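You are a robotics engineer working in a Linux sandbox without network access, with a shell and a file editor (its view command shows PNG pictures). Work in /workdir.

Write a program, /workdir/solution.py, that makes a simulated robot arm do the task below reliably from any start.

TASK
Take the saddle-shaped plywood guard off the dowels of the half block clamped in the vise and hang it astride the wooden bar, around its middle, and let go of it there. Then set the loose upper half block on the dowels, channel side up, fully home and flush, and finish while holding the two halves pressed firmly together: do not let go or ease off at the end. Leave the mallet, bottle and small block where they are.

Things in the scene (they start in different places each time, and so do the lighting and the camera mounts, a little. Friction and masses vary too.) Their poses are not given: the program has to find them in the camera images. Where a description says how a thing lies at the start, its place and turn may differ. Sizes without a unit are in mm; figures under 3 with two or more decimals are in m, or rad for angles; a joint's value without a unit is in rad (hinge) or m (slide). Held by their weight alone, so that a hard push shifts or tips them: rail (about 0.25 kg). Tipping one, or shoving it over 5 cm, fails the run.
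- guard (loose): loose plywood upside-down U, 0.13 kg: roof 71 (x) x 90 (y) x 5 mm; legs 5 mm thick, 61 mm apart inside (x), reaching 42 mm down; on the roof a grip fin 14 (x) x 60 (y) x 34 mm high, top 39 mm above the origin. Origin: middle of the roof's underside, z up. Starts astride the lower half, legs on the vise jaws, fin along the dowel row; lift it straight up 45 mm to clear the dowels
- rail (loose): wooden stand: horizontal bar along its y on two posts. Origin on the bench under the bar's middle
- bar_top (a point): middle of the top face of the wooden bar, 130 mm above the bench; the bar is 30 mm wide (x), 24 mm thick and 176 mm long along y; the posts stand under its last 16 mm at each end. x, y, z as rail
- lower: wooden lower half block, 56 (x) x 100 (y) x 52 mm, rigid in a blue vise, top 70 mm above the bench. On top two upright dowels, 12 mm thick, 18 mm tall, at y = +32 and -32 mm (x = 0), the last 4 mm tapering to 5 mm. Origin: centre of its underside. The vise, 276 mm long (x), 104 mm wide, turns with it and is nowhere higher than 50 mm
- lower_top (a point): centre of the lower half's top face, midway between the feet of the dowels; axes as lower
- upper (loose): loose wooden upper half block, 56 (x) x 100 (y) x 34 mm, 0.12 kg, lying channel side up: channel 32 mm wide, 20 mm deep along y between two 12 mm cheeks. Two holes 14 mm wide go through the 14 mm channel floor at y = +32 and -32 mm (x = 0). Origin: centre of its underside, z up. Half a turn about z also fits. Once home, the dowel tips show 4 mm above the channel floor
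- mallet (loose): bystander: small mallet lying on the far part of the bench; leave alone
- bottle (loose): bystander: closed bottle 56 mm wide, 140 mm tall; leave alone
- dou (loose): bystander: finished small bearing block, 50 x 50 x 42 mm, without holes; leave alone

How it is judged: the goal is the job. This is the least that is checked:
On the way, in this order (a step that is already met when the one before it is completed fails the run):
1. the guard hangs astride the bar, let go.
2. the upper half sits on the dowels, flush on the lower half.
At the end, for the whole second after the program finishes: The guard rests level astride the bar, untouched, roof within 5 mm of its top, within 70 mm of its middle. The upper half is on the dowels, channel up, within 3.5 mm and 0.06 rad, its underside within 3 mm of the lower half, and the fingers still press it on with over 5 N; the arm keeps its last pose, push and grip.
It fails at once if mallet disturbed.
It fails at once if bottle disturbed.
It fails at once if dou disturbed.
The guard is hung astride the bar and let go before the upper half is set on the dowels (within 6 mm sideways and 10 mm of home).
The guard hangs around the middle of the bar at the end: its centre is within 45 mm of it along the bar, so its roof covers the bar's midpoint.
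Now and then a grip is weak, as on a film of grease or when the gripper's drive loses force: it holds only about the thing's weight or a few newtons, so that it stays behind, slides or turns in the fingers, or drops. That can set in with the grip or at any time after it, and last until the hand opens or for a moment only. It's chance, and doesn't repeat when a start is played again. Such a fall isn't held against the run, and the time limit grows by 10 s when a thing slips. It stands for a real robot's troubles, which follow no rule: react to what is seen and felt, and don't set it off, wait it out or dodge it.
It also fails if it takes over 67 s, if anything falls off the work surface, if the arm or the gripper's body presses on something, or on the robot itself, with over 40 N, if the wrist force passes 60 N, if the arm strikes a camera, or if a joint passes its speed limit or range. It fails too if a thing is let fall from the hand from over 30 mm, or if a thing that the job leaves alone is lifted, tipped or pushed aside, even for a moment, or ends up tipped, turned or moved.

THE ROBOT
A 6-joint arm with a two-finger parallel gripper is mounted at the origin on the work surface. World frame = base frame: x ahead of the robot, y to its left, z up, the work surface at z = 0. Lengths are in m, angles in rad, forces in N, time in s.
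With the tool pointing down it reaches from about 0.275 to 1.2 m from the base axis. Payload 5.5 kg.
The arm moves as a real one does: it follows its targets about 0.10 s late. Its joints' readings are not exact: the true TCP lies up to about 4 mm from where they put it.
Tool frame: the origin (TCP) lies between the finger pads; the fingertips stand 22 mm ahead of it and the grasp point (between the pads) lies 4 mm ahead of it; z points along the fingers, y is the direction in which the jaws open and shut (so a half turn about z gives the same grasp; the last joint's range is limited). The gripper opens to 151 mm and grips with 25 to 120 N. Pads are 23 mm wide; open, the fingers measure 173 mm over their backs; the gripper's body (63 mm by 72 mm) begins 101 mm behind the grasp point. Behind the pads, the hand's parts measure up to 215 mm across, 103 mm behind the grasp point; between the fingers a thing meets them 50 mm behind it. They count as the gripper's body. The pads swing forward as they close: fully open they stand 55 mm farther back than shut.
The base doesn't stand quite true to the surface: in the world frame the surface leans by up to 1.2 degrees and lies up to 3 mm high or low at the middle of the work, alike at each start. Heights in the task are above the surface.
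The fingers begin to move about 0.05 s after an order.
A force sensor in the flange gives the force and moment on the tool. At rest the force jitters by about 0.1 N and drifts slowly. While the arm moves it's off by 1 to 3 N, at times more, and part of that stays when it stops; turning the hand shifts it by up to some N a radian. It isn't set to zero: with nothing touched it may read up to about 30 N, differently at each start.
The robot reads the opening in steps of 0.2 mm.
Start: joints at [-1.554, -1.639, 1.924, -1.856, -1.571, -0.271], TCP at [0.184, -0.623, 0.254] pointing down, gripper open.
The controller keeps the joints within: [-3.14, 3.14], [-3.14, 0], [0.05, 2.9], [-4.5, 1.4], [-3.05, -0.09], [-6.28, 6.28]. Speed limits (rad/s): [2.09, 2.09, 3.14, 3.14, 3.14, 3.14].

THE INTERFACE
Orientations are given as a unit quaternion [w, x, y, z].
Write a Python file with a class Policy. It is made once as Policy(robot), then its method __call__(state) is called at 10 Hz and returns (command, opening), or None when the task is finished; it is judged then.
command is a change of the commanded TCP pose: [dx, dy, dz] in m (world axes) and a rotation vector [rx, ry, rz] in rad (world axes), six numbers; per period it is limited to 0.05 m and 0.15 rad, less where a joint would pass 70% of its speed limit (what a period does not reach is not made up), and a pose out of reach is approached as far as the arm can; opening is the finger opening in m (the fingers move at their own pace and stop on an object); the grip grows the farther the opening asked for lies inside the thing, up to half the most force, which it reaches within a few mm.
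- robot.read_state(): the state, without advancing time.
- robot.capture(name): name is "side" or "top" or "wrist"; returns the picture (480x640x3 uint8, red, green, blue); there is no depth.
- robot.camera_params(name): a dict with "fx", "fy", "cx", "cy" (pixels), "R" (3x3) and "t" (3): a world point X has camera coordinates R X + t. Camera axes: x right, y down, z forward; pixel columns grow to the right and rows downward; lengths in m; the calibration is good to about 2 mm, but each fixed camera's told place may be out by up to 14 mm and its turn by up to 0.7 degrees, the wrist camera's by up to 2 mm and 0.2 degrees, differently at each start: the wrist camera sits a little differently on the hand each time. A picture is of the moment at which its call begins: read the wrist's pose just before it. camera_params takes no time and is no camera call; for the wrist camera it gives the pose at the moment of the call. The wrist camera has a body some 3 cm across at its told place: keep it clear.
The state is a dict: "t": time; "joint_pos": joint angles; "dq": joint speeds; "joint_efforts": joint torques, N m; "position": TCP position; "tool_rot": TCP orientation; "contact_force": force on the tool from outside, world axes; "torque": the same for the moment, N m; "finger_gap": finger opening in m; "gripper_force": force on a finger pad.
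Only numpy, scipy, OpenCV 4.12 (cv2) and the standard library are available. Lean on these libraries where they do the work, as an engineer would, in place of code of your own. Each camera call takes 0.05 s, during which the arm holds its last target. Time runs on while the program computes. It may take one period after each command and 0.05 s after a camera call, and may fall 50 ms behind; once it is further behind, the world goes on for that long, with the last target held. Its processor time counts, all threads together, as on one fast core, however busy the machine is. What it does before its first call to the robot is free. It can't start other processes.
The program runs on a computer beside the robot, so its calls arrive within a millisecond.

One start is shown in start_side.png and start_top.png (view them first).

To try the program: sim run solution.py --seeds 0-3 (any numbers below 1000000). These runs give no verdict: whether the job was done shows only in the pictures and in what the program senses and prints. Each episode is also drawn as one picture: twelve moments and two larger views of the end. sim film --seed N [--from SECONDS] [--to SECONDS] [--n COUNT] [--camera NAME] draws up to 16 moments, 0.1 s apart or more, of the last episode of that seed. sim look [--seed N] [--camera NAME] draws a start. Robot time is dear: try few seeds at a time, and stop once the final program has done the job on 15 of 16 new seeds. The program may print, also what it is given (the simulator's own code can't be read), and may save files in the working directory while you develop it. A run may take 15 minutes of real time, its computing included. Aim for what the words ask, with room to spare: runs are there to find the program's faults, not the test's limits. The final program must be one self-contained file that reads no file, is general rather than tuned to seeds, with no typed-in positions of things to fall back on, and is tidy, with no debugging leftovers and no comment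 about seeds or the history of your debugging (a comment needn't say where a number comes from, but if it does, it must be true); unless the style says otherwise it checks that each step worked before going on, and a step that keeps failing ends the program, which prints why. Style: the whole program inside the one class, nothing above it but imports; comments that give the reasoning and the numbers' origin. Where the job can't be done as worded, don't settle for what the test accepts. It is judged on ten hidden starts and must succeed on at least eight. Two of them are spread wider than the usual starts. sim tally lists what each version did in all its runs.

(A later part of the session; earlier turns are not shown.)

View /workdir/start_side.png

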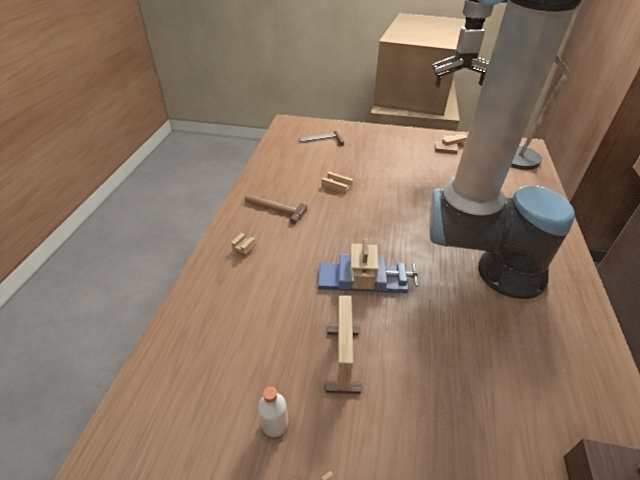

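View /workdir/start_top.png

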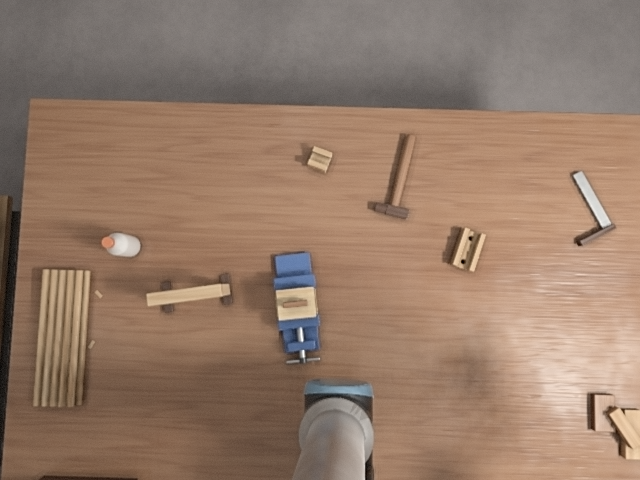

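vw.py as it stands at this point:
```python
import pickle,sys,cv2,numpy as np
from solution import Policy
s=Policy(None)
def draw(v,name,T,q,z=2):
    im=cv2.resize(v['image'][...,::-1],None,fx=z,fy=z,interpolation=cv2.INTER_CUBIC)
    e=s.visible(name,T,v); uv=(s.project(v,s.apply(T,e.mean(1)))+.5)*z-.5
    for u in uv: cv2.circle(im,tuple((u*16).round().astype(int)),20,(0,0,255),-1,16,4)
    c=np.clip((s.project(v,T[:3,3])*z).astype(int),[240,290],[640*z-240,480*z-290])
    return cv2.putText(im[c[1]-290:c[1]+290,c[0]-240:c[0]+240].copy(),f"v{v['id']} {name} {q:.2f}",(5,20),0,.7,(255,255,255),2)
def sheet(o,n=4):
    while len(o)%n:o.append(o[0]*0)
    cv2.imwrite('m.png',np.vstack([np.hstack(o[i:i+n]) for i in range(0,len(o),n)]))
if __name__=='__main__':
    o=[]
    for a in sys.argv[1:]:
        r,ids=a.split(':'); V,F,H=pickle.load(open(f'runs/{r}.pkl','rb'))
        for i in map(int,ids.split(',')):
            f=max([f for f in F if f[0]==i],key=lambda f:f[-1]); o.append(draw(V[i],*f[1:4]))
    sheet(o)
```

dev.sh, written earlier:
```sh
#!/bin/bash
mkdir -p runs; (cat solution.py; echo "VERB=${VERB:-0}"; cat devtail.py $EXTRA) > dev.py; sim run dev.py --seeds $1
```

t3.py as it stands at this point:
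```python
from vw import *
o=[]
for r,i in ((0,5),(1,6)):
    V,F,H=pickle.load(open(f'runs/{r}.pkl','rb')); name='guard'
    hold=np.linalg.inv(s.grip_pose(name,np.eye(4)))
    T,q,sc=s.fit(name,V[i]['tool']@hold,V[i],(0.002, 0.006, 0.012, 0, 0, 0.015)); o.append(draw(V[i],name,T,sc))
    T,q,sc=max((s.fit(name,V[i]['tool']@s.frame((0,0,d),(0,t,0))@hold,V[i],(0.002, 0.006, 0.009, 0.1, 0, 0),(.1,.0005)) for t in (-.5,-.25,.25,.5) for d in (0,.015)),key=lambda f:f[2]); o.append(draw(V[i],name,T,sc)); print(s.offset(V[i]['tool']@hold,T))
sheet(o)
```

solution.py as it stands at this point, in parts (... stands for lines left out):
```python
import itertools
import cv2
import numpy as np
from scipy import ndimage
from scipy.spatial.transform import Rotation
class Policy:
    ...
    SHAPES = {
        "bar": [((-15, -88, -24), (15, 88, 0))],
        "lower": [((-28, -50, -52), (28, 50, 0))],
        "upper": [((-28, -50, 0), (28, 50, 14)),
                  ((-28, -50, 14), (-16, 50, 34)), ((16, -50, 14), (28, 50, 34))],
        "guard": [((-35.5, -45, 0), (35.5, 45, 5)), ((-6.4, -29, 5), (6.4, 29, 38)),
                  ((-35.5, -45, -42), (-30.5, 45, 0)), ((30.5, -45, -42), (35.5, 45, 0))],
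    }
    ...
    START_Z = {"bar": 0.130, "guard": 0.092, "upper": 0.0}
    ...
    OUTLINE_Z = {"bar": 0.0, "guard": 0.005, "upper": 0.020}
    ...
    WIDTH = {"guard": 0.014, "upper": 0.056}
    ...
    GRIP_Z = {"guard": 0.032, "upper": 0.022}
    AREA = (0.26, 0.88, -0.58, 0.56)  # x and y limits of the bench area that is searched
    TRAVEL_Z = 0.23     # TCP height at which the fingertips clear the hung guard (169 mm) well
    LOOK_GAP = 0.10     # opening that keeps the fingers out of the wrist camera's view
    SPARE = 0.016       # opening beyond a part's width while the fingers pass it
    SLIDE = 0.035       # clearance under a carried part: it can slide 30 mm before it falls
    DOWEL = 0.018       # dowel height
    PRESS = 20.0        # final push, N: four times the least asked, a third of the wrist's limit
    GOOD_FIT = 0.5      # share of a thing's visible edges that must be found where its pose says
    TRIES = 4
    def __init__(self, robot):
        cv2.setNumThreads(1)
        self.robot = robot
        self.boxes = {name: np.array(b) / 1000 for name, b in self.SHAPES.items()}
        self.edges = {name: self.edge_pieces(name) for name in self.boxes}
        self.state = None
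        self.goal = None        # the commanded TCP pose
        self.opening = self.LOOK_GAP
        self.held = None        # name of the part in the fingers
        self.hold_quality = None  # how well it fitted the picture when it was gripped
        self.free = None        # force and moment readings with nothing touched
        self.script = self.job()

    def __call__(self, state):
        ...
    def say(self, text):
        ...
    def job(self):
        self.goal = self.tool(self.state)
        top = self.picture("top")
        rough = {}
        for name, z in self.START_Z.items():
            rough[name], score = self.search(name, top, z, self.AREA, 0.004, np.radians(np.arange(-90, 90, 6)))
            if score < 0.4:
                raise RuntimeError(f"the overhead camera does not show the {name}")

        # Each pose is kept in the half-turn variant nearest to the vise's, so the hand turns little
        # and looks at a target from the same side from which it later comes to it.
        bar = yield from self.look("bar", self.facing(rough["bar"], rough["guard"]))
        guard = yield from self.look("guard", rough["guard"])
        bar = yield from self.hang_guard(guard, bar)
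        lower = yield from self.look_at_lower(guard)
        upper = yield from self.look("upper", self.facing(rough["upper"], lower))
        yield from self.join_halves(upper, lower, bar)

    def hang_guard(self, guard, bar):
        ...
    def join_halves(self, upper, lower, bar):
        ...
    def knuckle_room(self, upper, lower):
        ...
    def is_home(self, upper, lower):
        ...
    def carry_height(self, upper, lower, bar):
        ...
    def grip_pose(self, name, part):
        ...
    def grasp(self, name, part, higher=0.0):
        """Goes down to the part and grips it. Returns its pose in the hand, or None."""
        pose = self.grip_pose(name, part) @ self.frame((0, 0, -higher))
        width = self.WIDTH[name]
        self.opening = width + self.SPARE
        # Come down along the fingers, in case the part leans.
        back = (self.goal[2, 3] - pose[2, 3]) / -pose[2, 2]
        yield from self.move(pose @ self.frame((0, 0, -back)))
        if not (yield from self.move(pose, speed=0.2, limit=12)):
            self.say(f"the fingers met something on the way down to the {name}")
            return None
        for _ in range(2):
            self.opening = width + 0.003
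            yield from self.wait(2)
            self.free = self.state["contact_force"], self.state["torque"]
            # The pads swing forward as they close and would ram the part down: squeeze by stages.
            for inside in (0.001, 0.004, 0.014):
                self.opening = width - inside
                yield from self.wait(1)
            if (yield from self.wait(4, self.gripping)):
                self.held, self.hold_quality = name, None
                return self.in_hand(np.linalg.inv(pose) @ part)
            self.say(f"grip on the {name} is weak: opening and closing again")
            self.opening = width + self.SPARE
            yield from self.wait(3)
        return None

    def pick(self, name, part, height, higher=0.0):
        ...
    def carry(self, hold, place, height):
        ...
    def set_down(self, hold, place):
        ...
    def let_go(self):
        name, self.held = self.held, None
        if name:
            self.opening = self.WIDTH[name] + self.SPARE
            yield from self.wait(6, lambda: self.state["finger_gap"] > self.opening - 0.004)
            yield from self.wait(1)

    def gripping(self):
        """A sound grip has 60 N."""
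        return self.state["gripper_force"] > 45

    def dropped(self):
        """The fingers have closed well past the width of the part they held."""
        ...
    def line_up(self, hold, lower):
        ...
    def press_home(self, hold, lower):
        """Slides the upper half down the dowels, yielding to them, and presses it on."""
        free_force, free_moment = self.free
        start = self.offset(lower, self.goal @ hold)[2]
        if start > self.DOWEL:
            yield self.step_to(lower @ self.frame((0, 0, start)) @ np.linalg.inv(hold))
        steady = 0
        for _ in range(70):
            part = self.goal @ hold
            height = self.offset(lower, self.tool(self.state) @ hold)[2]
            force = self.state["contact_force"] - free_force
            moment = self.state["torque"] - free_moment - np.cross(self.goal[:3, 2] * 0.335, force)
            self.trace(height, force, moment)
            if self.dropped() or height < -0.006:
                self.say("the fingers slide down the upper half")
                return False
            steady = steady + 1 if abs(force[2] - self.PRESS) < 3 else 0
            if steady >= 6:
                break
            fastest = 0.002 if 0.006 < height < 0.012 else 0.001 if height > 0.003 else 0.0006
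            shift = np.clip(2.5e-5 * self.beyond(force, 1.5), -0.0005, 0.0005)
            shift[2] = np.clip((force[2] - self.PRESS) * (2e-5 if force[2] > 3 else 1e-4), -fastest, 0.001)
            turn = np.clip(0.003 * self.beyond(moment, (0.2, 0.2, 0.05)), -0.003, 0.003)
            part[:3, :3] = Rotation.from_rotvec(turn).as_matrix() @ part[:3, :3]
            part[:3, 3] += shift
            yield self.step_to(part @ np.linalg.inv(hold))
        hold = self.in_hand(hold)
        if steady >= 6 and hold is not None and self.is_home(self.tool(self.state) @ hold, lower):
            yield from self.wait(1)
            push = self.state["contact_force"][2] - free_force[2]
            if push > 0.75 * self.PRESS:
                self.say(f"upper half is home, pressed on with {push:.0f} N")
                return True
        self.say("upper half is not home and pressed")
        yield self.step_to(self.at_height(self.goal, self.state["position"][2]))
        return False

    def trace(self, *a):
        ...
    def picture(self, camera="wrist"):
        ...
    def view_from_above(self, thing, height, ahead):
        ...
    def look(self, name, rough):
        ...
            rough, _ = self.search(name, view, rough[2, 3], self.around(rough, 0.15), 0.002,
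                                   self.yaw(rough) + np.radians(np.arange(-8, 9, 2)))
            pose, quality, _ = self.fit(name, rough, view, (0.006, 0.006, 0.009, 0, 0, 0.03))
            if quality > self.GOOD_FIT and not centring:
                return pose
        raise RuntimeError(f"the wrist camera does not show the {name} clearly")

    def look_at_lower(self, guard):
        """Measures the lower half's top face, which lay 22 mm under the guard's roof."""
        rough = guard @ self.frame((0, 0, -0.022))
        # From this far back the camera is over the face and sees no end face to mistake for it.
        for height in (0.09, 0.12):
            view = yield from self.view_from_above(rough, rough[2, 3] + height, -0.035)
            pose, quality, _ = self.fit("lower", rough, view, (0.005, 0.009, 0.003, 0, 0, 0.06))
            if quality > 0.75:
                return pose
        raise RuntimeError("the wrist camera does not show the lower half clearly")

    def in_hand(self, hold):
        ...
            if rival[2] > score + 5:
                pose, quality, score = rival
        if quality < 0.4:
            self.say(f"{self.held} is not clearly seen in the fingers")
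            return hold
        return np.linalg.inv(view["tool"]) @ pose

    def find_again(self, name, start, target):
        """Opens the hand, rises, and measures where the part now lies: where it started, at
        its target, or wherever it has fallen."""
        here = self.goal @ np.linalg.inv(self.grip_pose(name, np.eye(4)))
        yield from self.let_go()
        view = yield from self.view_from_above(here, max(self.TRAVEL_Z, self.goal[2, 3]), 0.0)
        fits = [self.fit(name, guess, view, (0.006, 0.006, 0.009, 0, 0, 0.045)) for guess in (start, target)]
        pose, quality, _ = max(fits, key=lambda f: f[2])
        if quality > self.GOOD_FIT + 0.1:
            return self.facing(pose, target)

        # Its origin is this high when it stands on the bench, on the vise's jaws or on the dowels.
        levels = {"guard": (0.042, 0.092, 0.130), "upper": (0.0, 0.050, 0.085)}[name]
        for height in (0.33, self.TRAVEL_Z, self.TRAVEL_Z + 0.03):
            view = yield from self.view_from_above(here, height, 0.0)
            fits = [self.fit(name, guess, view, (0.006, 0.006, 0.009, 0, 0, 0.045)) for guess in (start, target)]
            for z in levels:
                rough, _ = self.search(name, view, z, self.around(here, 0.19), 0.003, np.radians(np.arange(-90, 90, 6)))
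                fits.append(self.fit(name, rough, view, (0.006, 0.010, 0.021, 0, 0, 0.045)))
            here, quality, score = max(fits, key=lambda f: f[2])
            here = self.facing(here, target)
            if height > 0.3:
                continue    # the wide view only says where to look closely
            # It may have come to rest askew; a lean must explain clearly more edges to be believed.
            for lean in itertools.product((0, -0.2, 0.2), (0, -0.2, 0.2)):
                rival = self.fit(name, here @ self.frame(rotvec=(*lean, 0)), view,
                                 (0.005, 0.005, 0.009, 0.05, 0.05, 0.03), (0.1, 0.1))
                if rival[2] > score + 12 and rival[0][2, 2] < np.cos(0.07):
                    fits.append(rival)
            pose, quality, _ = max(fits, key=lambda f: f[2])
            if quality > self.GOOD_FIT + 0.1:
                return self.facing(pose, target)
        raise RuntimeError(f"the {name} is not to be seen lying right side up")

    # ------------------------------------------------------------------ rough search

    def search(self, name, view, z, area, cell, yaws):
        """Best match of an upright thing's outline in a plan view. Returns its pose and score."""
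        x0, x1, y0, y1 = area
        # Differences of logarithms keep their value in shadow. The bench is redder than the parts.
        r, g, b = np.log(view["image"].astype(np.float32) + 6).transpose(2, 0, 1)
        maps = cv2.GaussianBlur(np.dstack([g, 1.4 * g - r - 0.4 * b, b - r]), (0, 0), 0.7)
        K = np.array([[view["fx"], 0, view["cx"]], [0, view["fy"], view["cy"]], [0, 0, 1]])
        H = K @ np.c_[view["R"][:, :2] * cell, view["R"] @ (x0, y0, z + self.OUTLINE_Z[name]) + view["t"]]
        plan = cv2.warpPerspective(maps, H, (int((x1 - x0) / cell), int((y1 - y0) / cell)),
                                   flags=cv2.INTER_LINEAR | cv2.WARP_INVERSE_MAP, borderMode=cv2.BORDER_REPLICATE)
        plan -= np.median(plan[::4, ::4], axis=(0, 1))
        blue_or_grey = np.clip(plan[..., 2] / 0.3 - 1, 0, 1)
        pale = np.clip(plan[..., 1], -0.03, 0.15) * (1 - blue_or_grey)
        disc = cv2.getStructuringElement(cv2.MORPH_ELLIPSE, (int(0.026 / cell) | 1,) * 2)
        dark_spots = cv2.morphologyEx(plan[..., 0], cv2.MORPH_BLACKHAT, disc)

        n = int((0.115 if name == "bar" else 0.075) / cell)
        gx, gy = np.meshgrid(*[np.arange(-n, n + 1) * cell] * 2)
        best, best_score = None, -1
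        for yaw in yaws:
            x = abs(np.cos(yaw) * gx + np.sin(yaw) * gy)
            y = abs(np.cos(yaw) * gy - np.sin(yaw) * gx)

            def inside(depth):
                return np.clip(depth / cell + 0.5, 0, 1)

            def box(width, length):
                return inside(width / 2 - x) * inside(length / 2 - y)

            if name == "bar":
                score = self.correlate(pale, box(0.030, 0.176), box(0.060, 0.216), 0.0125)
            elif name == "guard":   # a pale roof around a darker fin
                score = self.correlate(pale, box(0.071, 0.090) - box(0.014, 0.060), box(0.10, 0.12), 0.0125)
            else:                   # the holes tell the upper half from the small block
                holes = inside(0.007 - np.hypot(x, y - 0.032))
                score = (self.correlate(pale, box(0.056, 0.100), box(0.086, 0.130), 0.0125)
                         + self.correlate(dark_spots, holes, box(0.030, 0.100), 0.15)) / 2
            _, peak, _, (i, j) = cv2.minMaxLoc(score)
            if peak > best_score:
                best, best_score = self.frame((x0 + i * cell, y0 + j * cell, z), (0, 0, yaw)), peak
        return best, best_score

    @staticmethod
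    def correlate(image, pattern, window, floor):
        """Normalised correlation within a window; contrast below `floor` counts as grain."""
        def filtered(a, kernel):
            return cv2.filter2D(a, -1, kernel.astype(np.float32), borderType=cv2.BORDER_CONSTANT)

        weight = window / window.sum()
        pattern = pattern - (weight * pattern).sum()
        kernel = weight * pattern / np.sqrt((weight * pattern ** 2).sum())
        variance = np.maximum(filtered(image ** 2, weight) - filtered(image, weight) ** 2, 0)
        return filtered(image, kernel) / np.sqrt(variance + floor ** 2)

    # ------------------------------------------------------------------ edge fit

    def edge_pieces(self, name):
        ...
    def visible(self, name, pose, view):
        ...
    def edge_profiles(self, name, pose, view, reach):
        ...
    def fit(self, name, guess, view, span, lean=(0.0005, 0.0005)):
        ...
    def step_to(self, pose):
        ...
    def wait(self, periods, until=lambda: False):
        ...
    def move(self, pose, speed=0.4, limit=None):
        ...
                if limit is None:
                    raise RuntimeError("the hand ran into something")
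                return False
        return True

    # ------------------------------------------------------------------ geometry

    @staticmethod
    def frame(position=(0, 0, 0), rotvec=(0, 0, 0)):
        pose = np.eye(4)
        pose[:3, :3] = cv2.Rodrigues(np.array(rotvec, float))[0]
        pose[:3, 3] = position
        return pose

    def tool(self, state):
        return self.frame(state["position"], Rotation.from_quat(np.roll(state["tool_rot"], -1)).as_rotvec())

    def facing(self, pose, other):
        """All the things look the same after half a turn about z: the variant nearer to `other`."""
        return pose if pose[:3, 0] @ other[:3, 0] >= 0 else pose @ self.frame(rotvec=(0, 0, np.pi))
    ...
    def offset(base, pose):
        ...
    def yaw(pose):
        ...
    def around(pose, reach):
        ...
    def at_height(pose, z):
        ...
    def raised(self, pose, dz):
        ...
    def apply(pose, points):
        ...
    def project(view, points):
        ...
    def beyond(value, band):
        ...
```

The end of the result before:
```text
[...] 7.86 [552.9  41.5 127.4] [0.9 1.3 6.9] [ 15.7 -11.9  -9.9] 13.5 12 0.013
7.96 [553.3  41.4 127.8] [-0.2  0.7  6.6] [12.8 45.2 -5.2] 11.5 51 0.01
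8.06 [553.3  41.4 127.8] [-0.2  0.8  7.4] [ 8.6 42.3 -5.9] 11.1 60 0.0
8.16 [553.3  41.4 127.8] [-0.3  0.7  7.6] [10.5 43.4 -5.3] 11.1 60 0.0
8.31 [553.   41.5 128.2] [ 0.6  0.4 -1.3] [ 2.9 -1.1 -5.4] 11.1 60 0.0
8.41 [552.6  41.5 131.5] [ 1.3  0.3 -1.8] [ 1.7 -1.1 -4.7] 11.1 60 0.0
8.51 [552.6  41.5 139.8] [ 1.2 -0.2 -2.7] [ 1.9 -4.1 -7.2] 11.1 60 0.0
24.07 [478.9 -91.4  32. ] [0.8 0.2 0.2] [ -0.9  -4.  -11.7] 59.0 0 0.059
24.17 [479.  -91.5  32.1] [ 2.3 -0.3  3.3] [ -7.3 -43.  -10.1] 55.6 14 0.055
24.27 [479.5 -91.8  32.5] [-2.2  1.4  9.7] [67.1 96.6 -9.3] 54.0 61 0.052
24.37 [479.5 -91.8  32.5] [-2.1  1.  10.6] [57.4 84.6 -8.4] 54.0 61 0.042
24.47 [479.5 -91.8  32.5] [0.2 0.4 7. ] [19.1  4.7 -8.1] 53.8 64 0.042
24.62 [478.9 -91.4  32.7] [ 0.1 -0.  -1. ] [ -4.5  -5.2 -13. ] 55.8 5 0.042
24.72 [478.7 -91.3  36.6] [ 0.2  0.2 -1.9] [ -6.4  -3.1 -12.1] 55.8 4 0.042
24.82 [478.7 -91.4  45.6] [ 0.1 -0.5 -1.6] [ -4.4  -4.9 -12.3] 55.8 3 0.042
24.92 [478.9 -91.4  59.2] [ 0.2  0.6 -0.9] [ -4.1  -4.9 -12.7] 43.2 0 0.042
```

```bash
cd /workdir; python3 - <<'E'
s=open('solution.py').read()
def rep(a,b):
    global s
    assert s.count(a)>=1,a
    s=s.replace(a,b)
a=s.index("            # The pads swing forward as they close and"); b=s.index("                self.held, self.hold_quality = name, None")
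s=s[:a]+'''            # The pads swing forward as they close, and the part may be unable to shift sideways
            # (guard against the lower half, upper half on the dowels): squeeze by stages and
            # let the hand yield until the load is gone.
            for inside in (0.001, 0.004) + (0.014,) * 8:
                self.opening = width - inside
                yield self.step_to(self.frame(self.give_way(self.load())) @ self.goal)
                if inside == 0.014 and self.gripping() and np.linalg.norm(self.load()) < 5:
                    break
            if self.gripping():
'''+s[b:]
rep("    def gripping(self):",'''    def load(self):
        return self.state["contact_force"] - self.free[0]

    def give_way(self, force):
        """A period's shift that takes off about a third of a load: the arm gives 1 mm per 15 N."""
        return np.clip(2.5e-5 * self.beyond(force, 1.5), -0.0005, 0.0005)

    def gripping(self):''')
rep("shift = np.clip(2.5e-5 * self.beyond(force, 1.5), -0.0005, 0.0005)","shift = self.give_way(force)")
rep("        free_force, free_moment = self.free\n","")
rep("""force = self.state["contact_force"] - free_force
""","force = self.load()\n")
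rep("free_moment","self.free[1]")
rep("""self.state["contact_force"][2] - free_force[2]""","self.load()[2]")
open('solution.py','w').write(s)
E
./dev.sh 15,11,29,79 | grep -v "inhand"
```

```text
seed 15: ran (31.26 s, 0.86 s of it while the program computed)
  peaks (forces smoothed over 0.04 s; joint_speed as a share of its limit): {'wrist_N': 18.71, 'joint_speed': 0.51}
  printed:
      5.0 s    v1 bar [412.7 256.6 137.8   0.   -0.   -5.6] q=0.75
      5.6 s    v2 bar [413.1 260.6 131.    0.    0.   -5.7] q=0.75
      7.1 s    v3 guard [466.5 -45.   94.6   0.   -0.  -16.2] q=0.83
     14.7 s    v9 guard [412.8 260.6 133.    0.   -0.   -5.7] q=0.81
     14.7 s  guard hangs on the bar, 0 mm from its middle
     16.6 s    v10 lower [466.5 -41.2  73.4   0.   -0.  -16.1] q=0.98
     19.5 s    v11 upper [ 512.7 -196.4   -0.5    0.    -0.    51.3] q=0.90
     30.0 s  upper half is home, pressed on with 20 N
    weak []
    log 16
seed 11: ran (31.68 s, 0.88 s of it while the program computed)
  peaks (forces smoothed over 0.04 s; joint_speed as a share of its limit): {'wrist_N': 16.95, 'joint_speed': 0.54}
  printed:
      5.2 s    v1 bar [494.6 373.7 134.7   0.   -0.  -13.1] q=0.94
      5.8 s    v2 bar [494.9 375.6 131.7   0.   -0.  -13.2] q=1.00
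      7.9 s    v3 guard [474.  -87.8  92.5   0.    0.  -16.1] q=0.85
     16.0 s    v9 guard [494.7 375.3 133.    0.   -0.  -13.5] q=0.72
     16.0 s  guard hangs on the bar, 0 mm from its middle
     18.5 s    v10 lower [475.3 -85.2  71.3   0.    0.  -16.7] q=0.95
     20.8 s    v11 upper [ 383.8 -317.4   -3.1    0.    -0.   -68.8] q=0.84
     30.4 s  upper half is home, pressed on with 18 N
    weak []
    log 18
seed 29: ran (30.97 s, 0.67 s of it while the program computed)
  peaks (forces smoothed over 0.04 s; joint_speed as a share of its limit): {'wrist_N': 18.6, 'joint_speed': 0.4}
  printed:
      2.3 s    v1 bar [ 471.4 -415.1  133.1    0.     0.    -4.5] q=0.94
      3.0 s    v2 bar [ 471.3 -411.1  126.5   -0.     0.    -4.4] q=1.00
      5.3 s    v3 guard [502.2 112.5  96.3   0.    0.   -7.3] q=0.86
     13.3 s    v9 guard [ 471.1 -411.6  128.7    0.     0.    -4.1] q=0.78
     13.3 s  guard hangs on the bar, 1 mm from its middle
     16.5 s    v10 lower [501.3 112.2  72.9   0.    0.   -8.4] q=1.00
     19.5 s    v11 upper [405.8 292.2   3.9   0.   -0.  -82.6] q=0.81
     29.7 s  upper half is home, pressed on with 19 N
    weak []
    log 17
seed 79: ran (29.52 s, 0.72 s of it while the program computed)
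  peaks (forces smoothed over 0.04 s; joint_speed as a share of its limit): {'wrist_N': 17.22, 'joint_speed': 0.42}
  printed:
      4.0 s    v1 bar [648.7 -22.2 134.3   0.    0.   -4.8] q=0.81
      4.6 s    v2 bar [649.1 -19.  129.1  -0.    0.   -5. ] q=1.00
      6.0 s    v3 guard [ 594.3 -272.5   92.     0.    -0.   -15.5] q=0.87
     13.2 s    v9 guard [648.9 -19.2 131.2   0.   -0.   -4.8] q=0.74
     13.2 s  guard hangs on the bar, 0 mm from its middle
     15.0 s    v10 lower [ 594.3 -275.6   68.6    0.    -0.   -16.4] q=1.00
     17.6 s    v11 upper [613.7 169.2   3.5   0.   -0.  -59.3] q=0.76
     28.2 s  upper half is home, pressed on with 18 N
    weak []
    log 15
seed 11 drawn, picture: /workdir/pics/film_22_11.png
seed 15 drawn, picture: /workdir/pics/film_22_15.png
seed 29 drawn, picture: /workdir/pics/film_22_29.png
seed 79 drawn, picture: /workdir/pics/film_22_79.png
4 run
```

View /workdir/pics/film_22_15.png

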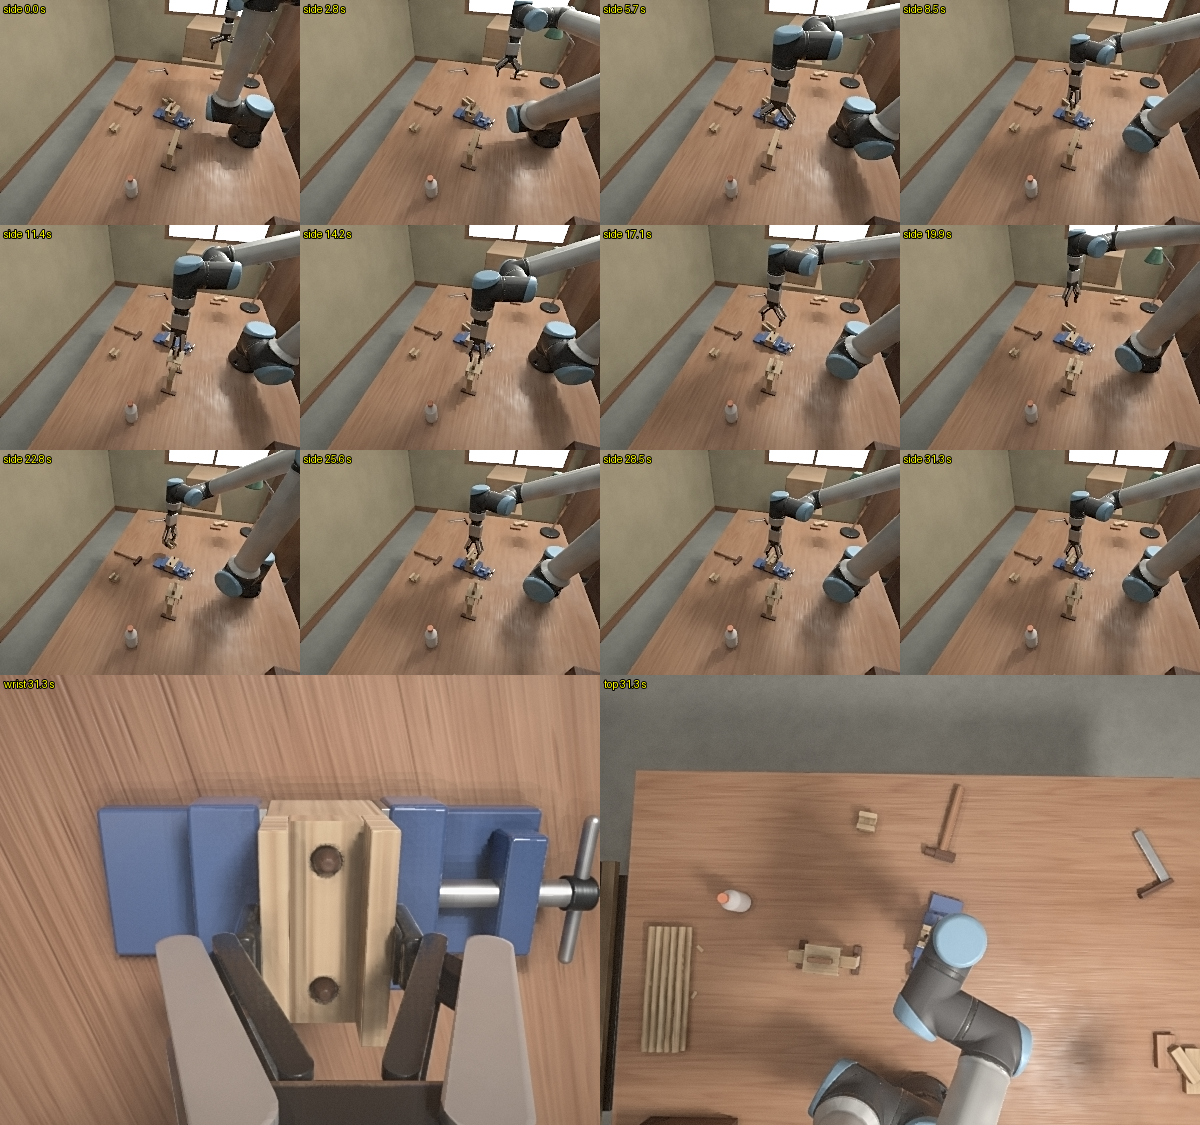

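```bash
cd /workdir; cat > inj.py <<'E'

B2=Policy
class Policy(B2):
    done=()
    def carry(s,hold,place,height):
        g=super().carry(hold,place,height); p0=s.goal[:2,3].copy(); L=np.linalg.norm(place[:2,3]-p0)
        if s.held in s.done: return (yield from g)
        s.done+=(s.held,); frac=np.random.default_rng().uniform(.15,.9); k=0; op=s.opening
        while True:
            try: c=next(g)
            except StopIteration as e: s.opening=op; return e.value
            if k or np.linalg.norm(s.goal[:2,3]-p0)>frac*L:
                if not k: s.say(f'INJECT drop {s.held} frac {frac:.2f} L {L:.2f}')
                k+=1; s.opening=s.WIDTH[s.held]+.003 if k<=2 else op
            yield c
    def job(s):
        yield from super().job()
        for i in range(4):
            yield from s.wait(4); print('after',s.load())
E
EXTRA=inj.py ./dev.sh 21-24 | grep -v "inhand" | grep -v "q=0.[345]"
```

```text
seed 21: stopped at 29.57 s: the force at the wrist passed 60 N (29.57 s, 3.18 s of it while the program computed)
  peaks (forces smoothed over 0.04 s; joint_speed as a share of its limit): {'wrist_N': 60.04, 'joint_speed': 0.41}
  printed:
      3.7 s    v1 bar [471.5  36.4 131.8  -0.    0.  -13.7] q=0.94
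      4.2 s    v2 bar [471.5  37.7 129.3  -0.    0.  -13.7] q=1.00
      5.6 s    v3 guard [580.4 254.6  96.7   0.   -0.  -15. ] q=0.91
      8.9 s  INJECT drop guard frac 0.83 L 0.24
      9.2 s  guard is not clearly seen in the fingers
     13.9 s    v10 guard [568.4 242.2 115.5   4.4  -3.  -14.2] q=0.62
     13.9 s    v10 guard [568.8 242.1 115.7   2.5  -7.2 -14.5] q=0.62
     13.9 s    v10 guard [568.7 242.7 112.8   9.4  -4.7 -14. ] q=0.62
     13.9 s    v10 guard [568.9 242.2 114.9   3.8  -7.6 -14.3] q=0.62
     13.9 s  guard is not on the middle of the bar: taking it again
     17.1 s  grip on the guard is weak: opening and closing again
     18.6 s  grip on the guard is weak: opening and closing again
     20.9 s    v12 guard [566.9 239.7 126.9   2.5  -7.2 -14.4] q=0.62
     22.1 s    v13 guard [562.8 239.1 115.6   6.3  -2.5 -13.8] q=0.61
     22.1 s    v13 guard [564.7 236.5 125.9  -1.4   2.7 -14.2] q=0.61
     22.1 s    v13 guard [562.6 240.5 111.7  12.6  -3.9 -14.8] q=0.61
     23.2 s    v14 guard [578.8 248.1  16.2   0.   -0.  -14.1] q=0.61
     23.2 s    v14 guard [579.  248.3  16.6   0.8  -3.8 -14.3] q=0.60
     23.2 s    v14 guard [578.9 248.1  16.9  -0.4  -4.5 -14.3] q=0.65
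     23.2 s    v14 guard [579.2 248.8  15.7   6.6  -6.2 -13.9] q=0.61
     23.2 s  guard is not on the middle of the bar: taking it again
     27.2 s    v17 bar [476.7  37.5 129.3  -0.    0.  -16.7] q=0.62
seed 22: ran (19.31 s, 1.51 s of it while the program computed)
  peaks (forces smoothed over 0.04 s; joint_speed as a share of its limit): {'wrist_N': 7.75, 'joint_speed': 0.4}
  printed:
      3.1 s    v1 bar [ 414.4 -100.9  134.7    0.     0.    11.4] q=0.75
      3.7 s    v2 bar [413.7 -95.9 126.   -0.   -0.   11.2] q=0.94
      5.8 s    v3 guard [572.3 325.3  95.9   0.    0.    5. ] q=0.86
      9.7 s  INJECT drop guard frac 0.85 L 0.45
     10.1 s  guard is no longer in the fingers
     17.6 s  stopped: the guard is not to be seen lying right side up
    weak [(9.8, 0)]
    log 21
seed 23: ran (20.08 s, 2.18 s of it while the program computed)
  peaks (forces smoothed over 0.04 s; joint_speed as a share of its limit): {'wrist_N': 9.33, 'joint_speed': 0.35}
  printed:
      2.5 s    v1 bar [ 510.5 -344.9  127.8    0.    -0.   -10.2] q=0.94
      3.2 s    v2 bar [ 510.3 -344.8  127.9    0.     0.   -10.2] q=1.00
      4.5 s    v3 guard [478.8 -76.3  95.4   0.   -0.  -13.4] q=0.84
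      7.6 s  INJECT drop guard frac 0.57 L 0.27
      8.0 s  guard is no longer in the fingers
     18.2 s    v9 guard [473.2 -82.   31.8   3.8  -0.8 -13.6] q=0.63
     18.2 s    v9 guard [470.2 -79.9  14.8   1.9  -8.9 -13.7] q=0.61
     18.2 s    v9 guard [475.4 -80.9  10.7   4.7   7.9 -13.7] q=0.62
     18.2 s    v9 guard [470.2 -79.5  13.9   6.6 -10.1 -13.6] q=0.62
     18.2 s  stopped: the guard is not to be seen lying right side up
    weak [(7.7, 0)]
    log 20
seed 24: ran (15.5 s, 2.1 s of it while the program computed)
  peaks (forces smoothed over 0.04 s; joint_speed as a share of its limit): {'wrist_N': 8.64, 'joint_speed': 0.44}
  printed:
      2.4 s    v1 bar [ 475.4 -342.8  125.    -0.     0.   -14.6] q=1.00
      2.9 s    v2 bar [ 475.5 -342.7  124.9   -0.     0.   -14.6] q=1.00
      4.4 s    v3 guard [566.1 -82.2  93.3   0.    0.   -1. ] q=0.87
      7.8 s  INJECT drop guard frac 0.69 L 0.28
      8.2 s  guard is no longer in the fingers
     13.6 s  stopped: the guard is not to be seen lying right side up
    weak [(7.9, 0)]
    log 19
seed 21 drawn, picture: /workdir/pics/film_26_21.png
seed 22 drawn, picture: /workdir/pics/film_26_22.png
seed 23 drawn, picture: /workdir/pics/film_26_23.png
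seed 24 drawn, picture: /workdir/pics/film_26_24.png
4 run
```

```bash
cd /workdir; python3 -c "
import cv2,numpy as np
o=[cv2.imread(f'pics/film_26_{i}.png')[675:] for i in (21,22,23,24)]
cv2.imwrite('m.png',np.vstack(o))"
```

View /workdir/m.png

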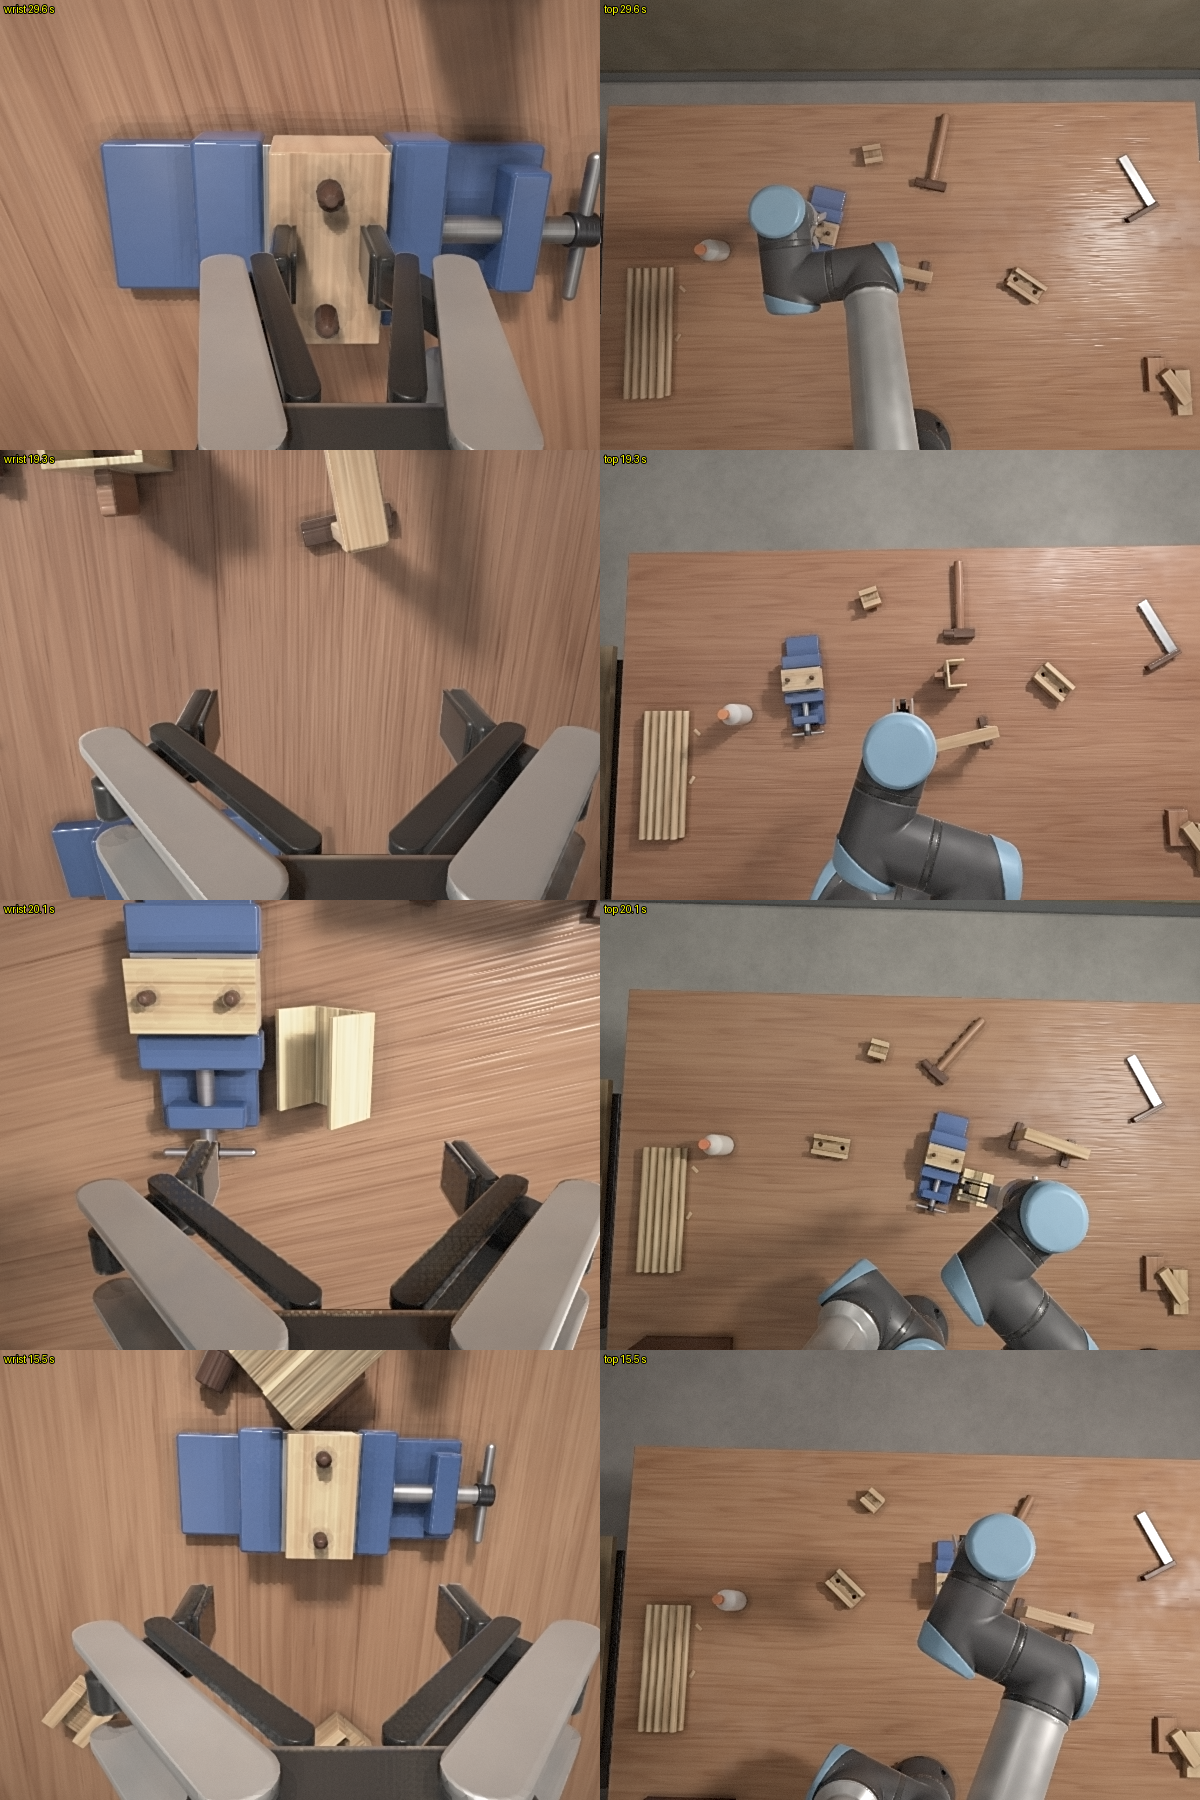

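```bash
cd /workdir; python3 - <<'E'
s=open('solution.py').read()
def rep(a,b):
    global s
    assert s.count(a)>=1,a
    s=s.replace(a,b)
a=s.index("    def find_again"); b=s.index("    # ------------------------------------------------------------------ rough search")
s=s[:a]+'''    def find_again(self, name, start, target):
        """Opens the hand, rises, and measures where the part now lies: where it started, at its
        target, or wherever it has fallen. A part that has tumbled over ends the program."""
        here = self.goal @ np.linalg.inv(self.grip_pose(name, np.eye(4)))
        yield from self.let_go()
        span = (0.006, 0.006, 0.009, 0, 0, 0.045)
        view = yield from self.view_from_above(here, max(self.TRAVEL_Z, self.goal[2, 3]), 0.0)
        pose, quality, _ = self.best(name, view, [self.fit(name, guess, view, span) for guess in (start, target)])
        if quality > self.SURE_FIT:
            return pose

        # Its origin is this high when it stands on the bench, on the vise or on the bar.
        levels = {"guard": (0.042, 0.085, 0.130), "upper": (0.0, 0.045, 0.085)}[name]
        # A wide view says where to look; the close ones measure.
        for height in (0.33, self.TRAVEL_Z, self.TRAVEL_Z + 0.03):
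            view = yield from self.view_from_above(here, height, 0.0)
            guesses = [start, target] + [self.search(name, self.without_lower(view), z, self.around(here, 0.19),
                                                     0.003, self.ANY_YAW)[0] for z in levels]
            fits = [self.fit(name, guess, view, (0.007, 0.010, 0.021, 0, 0, 0.06)) for guess in guesses]
            level, _, score = max(fits, key=lambda f: f[2])
            # It may have come to rest askew; a lean must explain clearly more edges to be believed.
            for lean in itertools.product((0, -0.2, 0.2), repeat=2):
                rival = self.fit(name, level @ self.frame(rotvec=(*lean, 0)), view,
                                 (0.005, 0.005, 0.009, 0.05, 0.05, 0.03), (0.1, 0.1))
                if rival[2] > score + 12 and np.cos(0.5) < rival[0][2, 2] < np.cos(0.07):
                    fits.append(rival)
            pose, quality, _ = self.best(name, view, fits)
            if quality > self.GOOD_FIT:
                here = self.facing(pose, target)
            if quality > self.SURE_FIT and height < 0.3:
                return here
        raise RuntimeError(f"the {name} is not to be seen lying right side up")

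    def best(self, name, view, fits):
        """The best of the fits that can be the part. The bare lower half has much the same outline."""
        def possible(pose):
            if name == "guard":     # the fin is redder than the roof on either side of it
                along = np.linspace(-0.018, 0.018, 5)
                pale = self.colour_maps(view["image"])[..., 1]
                fin, left, right = (
                    np.median(ndimage.map_coordinates(pale, self.project(view, self.apply(
                        pose, np.array([(x, y, z) for y in along]))).T[::-1], order=1))
                    for x, z in ((0, 0.039), (-0.025, 0.005), (0.025, 0.005)))
                return pose[2, 3] > 0.03 and fin < min(left, right) - 0.02
            x, y, z = self.offset(self.lower, pose)[:3]     # it cannot be inside the lower half
            return pose[2, 3] > -0.015 and (z > -0.007 or abs(x) > 0.04 or abs(y) > 0.06)

        ranked = sorted(fits, key=lambda f: -f[2])
        return next((f for f in ranked if possible(f[0])), (None, 0.0, 0.0))

    def without_lower(self, view):
        """The view with the lower half's top face painted over in the bench's colour."""
        corners = self.apply(self.lower, np.array([(1, 1, 0), (1, -1, 0), (-1, -1, 0), (-1, 1, 0)]) * (0.03, 0.052, 0))
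        image = view["image"].copy()
        bench = np.median(image[:240:4, ::4], axis=(0, 1))
        cv2.fillConvexPoly(image, self.project(view, corners).astype(np.int32), bench.tolist())
        return dict(view, image=image)

'''+s[b:]
rep('''        # Differences of logarithms keep their value in shadow. The bench is redder than the parts.
        r, g, b = np.log(view["image"].astype(np.float32) + 6).transpose(2, 0, 1)
        maps = cv2.GaussianBlur(np.dstack([g, 1.4 * g - r - 0.4 * b, b - r]), (0, 0), 0.7)
''','''        maps = self.colour_maps(view["image"])
''')
rep("    def search(self",'''    @staticmethod
    def colour_maps(image):
        """Brightness, paleness and blueness. The last two are differences of logarithms and keep
        their value in shadow; the parts' wood is 0.05 to 0.1 paler (less red) than the bench."""
        r, g, b = np.log(image.astype(np.float32) + 6).transpose(2, 0, 1)
        return cv2.GaussianBlur(np.dstack([g, 1.4 * g - r - 0.4 * b, b - r]), (0, 0), 0.7)

    def search(self''')
rep("0.004, np.radians(np.arange(-90, 90, 6)))","0.004, self.ANY_YAW)")
rep("    TRIES = 4\n","    SURE_FIT = 0.62     # the same, where the thing might be somewhere else altogether\n    ANY_YAW = np.radians(np.arange(-90, 90, 6))\n    TRIES = 4\n")
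rep("""        bar = yield from self.hang_guard(guard, bar)
        lower = yield from self.look_at_lower(guard)
        upper = yield from self.look("upper", self.facing(rough["upper"], lower))
        yield from self.join_halves(upper, lower, bar)
""","""        self.lower = guard @ self.frame((0, 0, -0.022))     # roof at 92 mm, top face at 70 mm
        bar = yield from self.hang_guard(guard, bar)
        self.lower = yield from self.look_at_lower(self.lower)
        upper = yield from self.look("upper", self.facing(rough["upper"], self.lower))
        yield from self.join_halves(upper, self.lower, bar)
""")
rep('''    def look_at_lower(self, guard):
        """Measures the lower half's top face, which lay 22 mm under the guard's roof."""
        rough = guard @ self.frame((0, 0, -0.022))
''','''    def look_at_lower(self, rough):
        """Measures the lower half's top face, known so far only from the guard that sat over it."""
''')
rep("        self.script = self.job()","        self.lower = None       # pose of the lower half's top face\n        self.script = self.job()")
open('solution.py','w').write(s)
E
cat > t5.py <<'E'
from vw import *
import glob
for r in range(2,22):
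    V,F,H=pickle.load(open(f'runs/{r}.pkl','rb')); out=[]
    for i in sorted({f[0] for f in F if f[1]=='guard'}):
        v=V[i]
        if v['gap']<.025: continue
        f=max([f for f in F if f[0]==i and f[1]=='guard'],key=lambda f:f[-1]); pose=f[2]
        pale=s.colour_maps(v['image'])[...,1]; from scipy import ndimage
        fin,l,rr=(np.median(ndimage.map_coordinates(pale,s.project(v,s.apply(pose,np.array([(x,y,z) for y in np.linspace(-.018,.018,5)]))).T[::-1],order=1)) for x,z in ((0,.039),(-.025,.005),(.025,.005)))
        out.append(f'{f[3]:.2f}/{min(l,rr)-fin:.3f}')
    print(r,*out)
E
python3 t5.py
cat > inj.py <<'E'

B2=Policy
class Policy(B2):
    done=()
    def move(s,pose,speed=.4,limit=None):
        g=super().move(pose,speed,limit); p0=s.goal[:3,3].copy(); d=pose[:3,3]-p0; L=np.linalg.norm(d)
        kind='lift' if d[2]>.9*L else 'down' if d[2]<-.9*L else 'carry'
        if not s.held or s.held in s.done or L<.025 or PLAN.get(s.held)!=kind: return (yield from g)
        s.done+=(s.held,); frac=np.random.default_rng().uniform(.2,.7); k=0; op=s.opening
        while True:
            try: c=next(g)
            except StopIteration as e:
                s.opening=op
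                if k<5: yield from s.wait(2)
                return e.value
            if k or np.linalg.norm(s.goal[:3,3]-p0)>frac*L:
                if not k: s.say(f'INJECT drop {s.held} {kind} frac {frac:.2f} L {L:.2f}')
                k+=1; s.opening=s.WIDTH[s.held]+.002 if k<=2 else op
            yield c
    def job(s):
        yield from super().job()
        for i in range(3):
            yield from s.wait(5); print('after',s.load())
E
(cat inj.py; echo "PLAN={'guard':'lift','upper':'carry'}") > inj1.py; EXTRA=inj1.py ./dev.sh 25-27 | grep -v "inhand" | grep -v "q=0.[345]"
```

```text
2 0.85/0.130 0.66/0.136
3 0.68/0.093 0.73/0.096
4 0.92/0.136 0.78/0.108
5 0.72/0.092 0.68/0.089
6 0.78/0.095 0.74/0.076 0.73/0.076 0.73/0.077 0.72/0.077
7 0.80/0.116 0.71/0.113
8 0.88/0.220 0.81/0.222
9 0.90/0.114 0.79/0.090
10 0.83/0.090 0.10/-0.019 0.84/0.091 0.90/0.090 0.20/-0.076 0.82/0.088 0.91/0.087 0.19/-0.016 0.78/0.091 0.90/0.090 0.16/-0.084 0.81/0.085 0.91/0.088
11 0.82/0.091 0.76/0.090 0.81/0.091 0.83/0.091 0.78/0.091
12 0.87/0.094 0.78/0.077
13 0.78/0.160 0.72/0.126
14 0.91/0.110 0.79/0.093
15 0.87/0.114 0.74/0.109
16 0.83/0.090 0.81/0.089
17 0.86/0.181 0.78/0.171
18 0.85/0.124 0.72/0.122
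19 0.87/0.144 0.00/0.000 0.43/-0.006 0.50/-0.006 0.56/-0.006
20 0.84/0.184 0.24/0.000 0.44/0.092 0.55/0.007 0.63/0.041
21 0.86/0.175 0.00/0.000 0.38/0.006 0.00/-0.008 0.00/0.000
seed 25: ran (54.78 s, 6.92 s of it while the program computed)
  peaks (forces smoothed over 0.04 s; joint_speed as a share of its limit): {'wrist_N': 10.92, 'joint_speed': 0.46}
  printed:
      2.5 s    v1 bar [ 368.9 -264.3  134.3    0.    -0.     9.6] q=0.75
      3.2 s    v2 bar [ 367.5 -259.3  125.5   -0.    -0.     9.5] q=0.81
      5.1 s    v3 guard [504.6 148.5  95.2   0.   -0.   -4.4] q=0.78
      7.2 s  INJECT drop guard lift frac 0.41 L 0.11
      7.8 s  guard is no longer in the fingers
      8.6 s    v5 guard [502.8 148.5  94.7   0.   -0.   -5.4] q=0.80
      8.6 s  guard is not on the middle of the bar: taking it again
     10.7 s  guard is no longer in the fingers
     11.8 s    v7 guard [503.8 148.4  94.9   0.   -0.   -5.1] q=0.80
     11.8 s  guard is not on the middle of the bar: taking it again
     14.3 s  grip on the guard is weak or slipping: putting it back
     18.0 s    v12 guard [504.8 148.4  95.    0.   -0.   -4.7] q=0.83
     18.0 s  guard is not on the middle of the bar: taking it again
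     25.3 s    v18 guard [ 366.9 -259.5  127.     0.    -0.     9.6] q=0.79
     25.3 s  guard hangs on the bar, 0 mm from its middle
     28.0 s    v19 lower [504.3 151.3  74.2   0.   -0.   -4.8] q=1.00
     29.9 s    v20 upper [519.  -59.9   2.2   0.   -0.  -39.2] q=0.82
     34.2 s  INJECT drop upper carry frac 0.53 L 0.21
     34.8 s  upper is no longer in the fingers
     36.9 s    v24 upper [500.9 148.   69.7   5.4   4.1  -4.8] q=0.63
     36.9 s    v24 upper [501.2 142.3  96.5 -15.4   1.6  -4.8] q=0.64
     36.9 s    v24 upper [502.  157.4  46.7  17.8   4.   -4.3] q=0.67
     40.5 s    v26 upper [500.9 140.4  98.3 -16.3   1.2  -5. ] q=0.64
     44.6 s  grip on the upper is weak: opening and closing again
     46.1 s  grip on the upper is weak: opening and closing again
     48.8 s    v28 upper [501.1 140.5 101.6 -16.3   1.2  -4.9] q=0.63
     48.8 s    v28 upper [500.9 139.7 105.  -17.4   1.3  -4.9] q=0.65
     48.8 s    v28 upper [501.  139.4  99.1  -8.6   0.7  -4.9] q=0.63
     50.7 s    v29 upper [500.5 138.8  93.3  -7.3   0.6  -5.2] q=0.60
     52.4 s    v30 upper [500.7 139.2 100.5 -16.3   1.2  -5.2] q=0.61
     52.4 s    v30 upper [500.6 138.6  95.5  -7.6   0.8  -5.3] q=0.60
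     52.4 s  stopped: the upper is not to be seen lying right side up
    weak [(7.3, 0), (7.7, 0), (10.5, 4), (13.7, 35), (14.1, 35), (14.6, 35), (15.0, 35), (15.4, 35), (15.8, 35), (16.3, 35), (16.7, 35), (34.5, 0)]
    log 24
seed 26: ran (16.1 s, 2.65 s of it while the program computed)
  peaks (forces smoothed over 0.04 s; joint_speed as a share of its limit): {'wrist_N': 6.23, 'joint_speed': 0.48}
  printed:
      4.0 s    v1 bar [437.8 144.3 132.7   0.    0.  -12. ] q=0.81
      4.6 s    v2 bar [438.1 145.8 130.5   0.   -0.  -12. ] q=1.00
      6.5 s    v3 guard [ 645.  -219.4   94.4    0.    -0.     7.7] q=0.78
      8.9 s  INJECT drop guard lift frac 0.68 L 0.11
      9.6 s  guard is no longer in the fingers
     12.8 s    v7 guard [ 638.6 -228.7   85.7    2.6    6.5    6.8] q=0.62
     12.8 s    v7 guard [ 638.6 -228.7   85.7    2.6    6.6    6.8] q=0.62
     12.8 s    v7 guard [ 639.3 -228.4   88.2   14.     6.7    5.4] q=0.60
     14.0 s    v8 guard [ 641.5 -229.2   99.3    3.     3.     6.7] q=0.66
     14.0 s    v8 guard [ 639.1 -230.4  110.1    6.3   -8.3    6.8] q=0.60
     14.0 s    v8 guard [ 638.3 -229.    94.6    4.5    7.7    6.6] q=0.60
     14.0 s    v8 guard [ 641.5 -229.5   99.7    0.1    2.7    6.8] q=0.61
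     14.0 s    v8 guard [ 638.7 -228.2   83.3    0.2    5.9    6.9] q=0.61
     14.0 s    v8 guard [ 642.  -229.   100.8   15.3    3.6    5.9] q=0.65
     14.0 s    v8 guard [ 639.2 -230.2  109.8   17.    -6.7    7.3] q=0.62
     14.0 s  stopped: the guard is not to be seen lying right side up
    weak [(9.1, 0), (9.4, 0)]
    log 23
seed 27: ran (14.67 s, 2.52 s of it while the program computed)
  peaks (forces smoothed over 0.04 s; joint_speed as a share of its limit): {'wrist_N': 8.17, 'joint_speed': 0.34}
  printed:
      2.7 s    v1 bar [ 576.4 -380.9  135.7    0.     0.   -10.9] q=0.75
      3.3 s    v2 bar [ 576.5 -374.6  125.     0.     0.   -10.8] q=0.81
      5.5 s    v3 guard [433.3  70.4  93.5   0.   -0.   -5.6] q=0.84
      7.7 s  INJECT drop guard lift frac 0.59 L 0.11
      8.3 s  guard is no longer in the fingers
      9.8 s    v6 guard [426.   61.6 103.6   2.2  -2.3  -6.2] q=0.62
      9.8 s    v6 guard [425.7  61.8 103.5   5.2   7.1  -6.2] q=0.61
      9.8 s    v6 guard [425.7  61.9 103.7   8.9   6.7  -6.2] q=0.62
     11.4 s    v7 guard [426.2  61.3  95.8  15.8  -4.3  -5.5] q=0.61
     11.4 s    v7 guard [424.2  62.8  83.9  14.7  -8.   -5.7] q=0.61
     12.7 s    v8 guard [424.4  63.2  78.9   2.3  -6.4  -6.4] q=0.60
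     12.7 s    v8 guard [426.   61.4  98.5  16.2  -4.1  -5.5] q=0.61
     12.7 s  stopped: the guard is not to be seen lying right side up
    weak [(7.8, 0), (8.2, 0)]
    log 22
seed 25 drawn, picture: /workdir/pics/film_29_25.png
seed 26 drawn, picture: /workdir/pics/film_29_26.png
seed 27 drawn, picture: /workdir/pics/film_29_27.png
3 run
```

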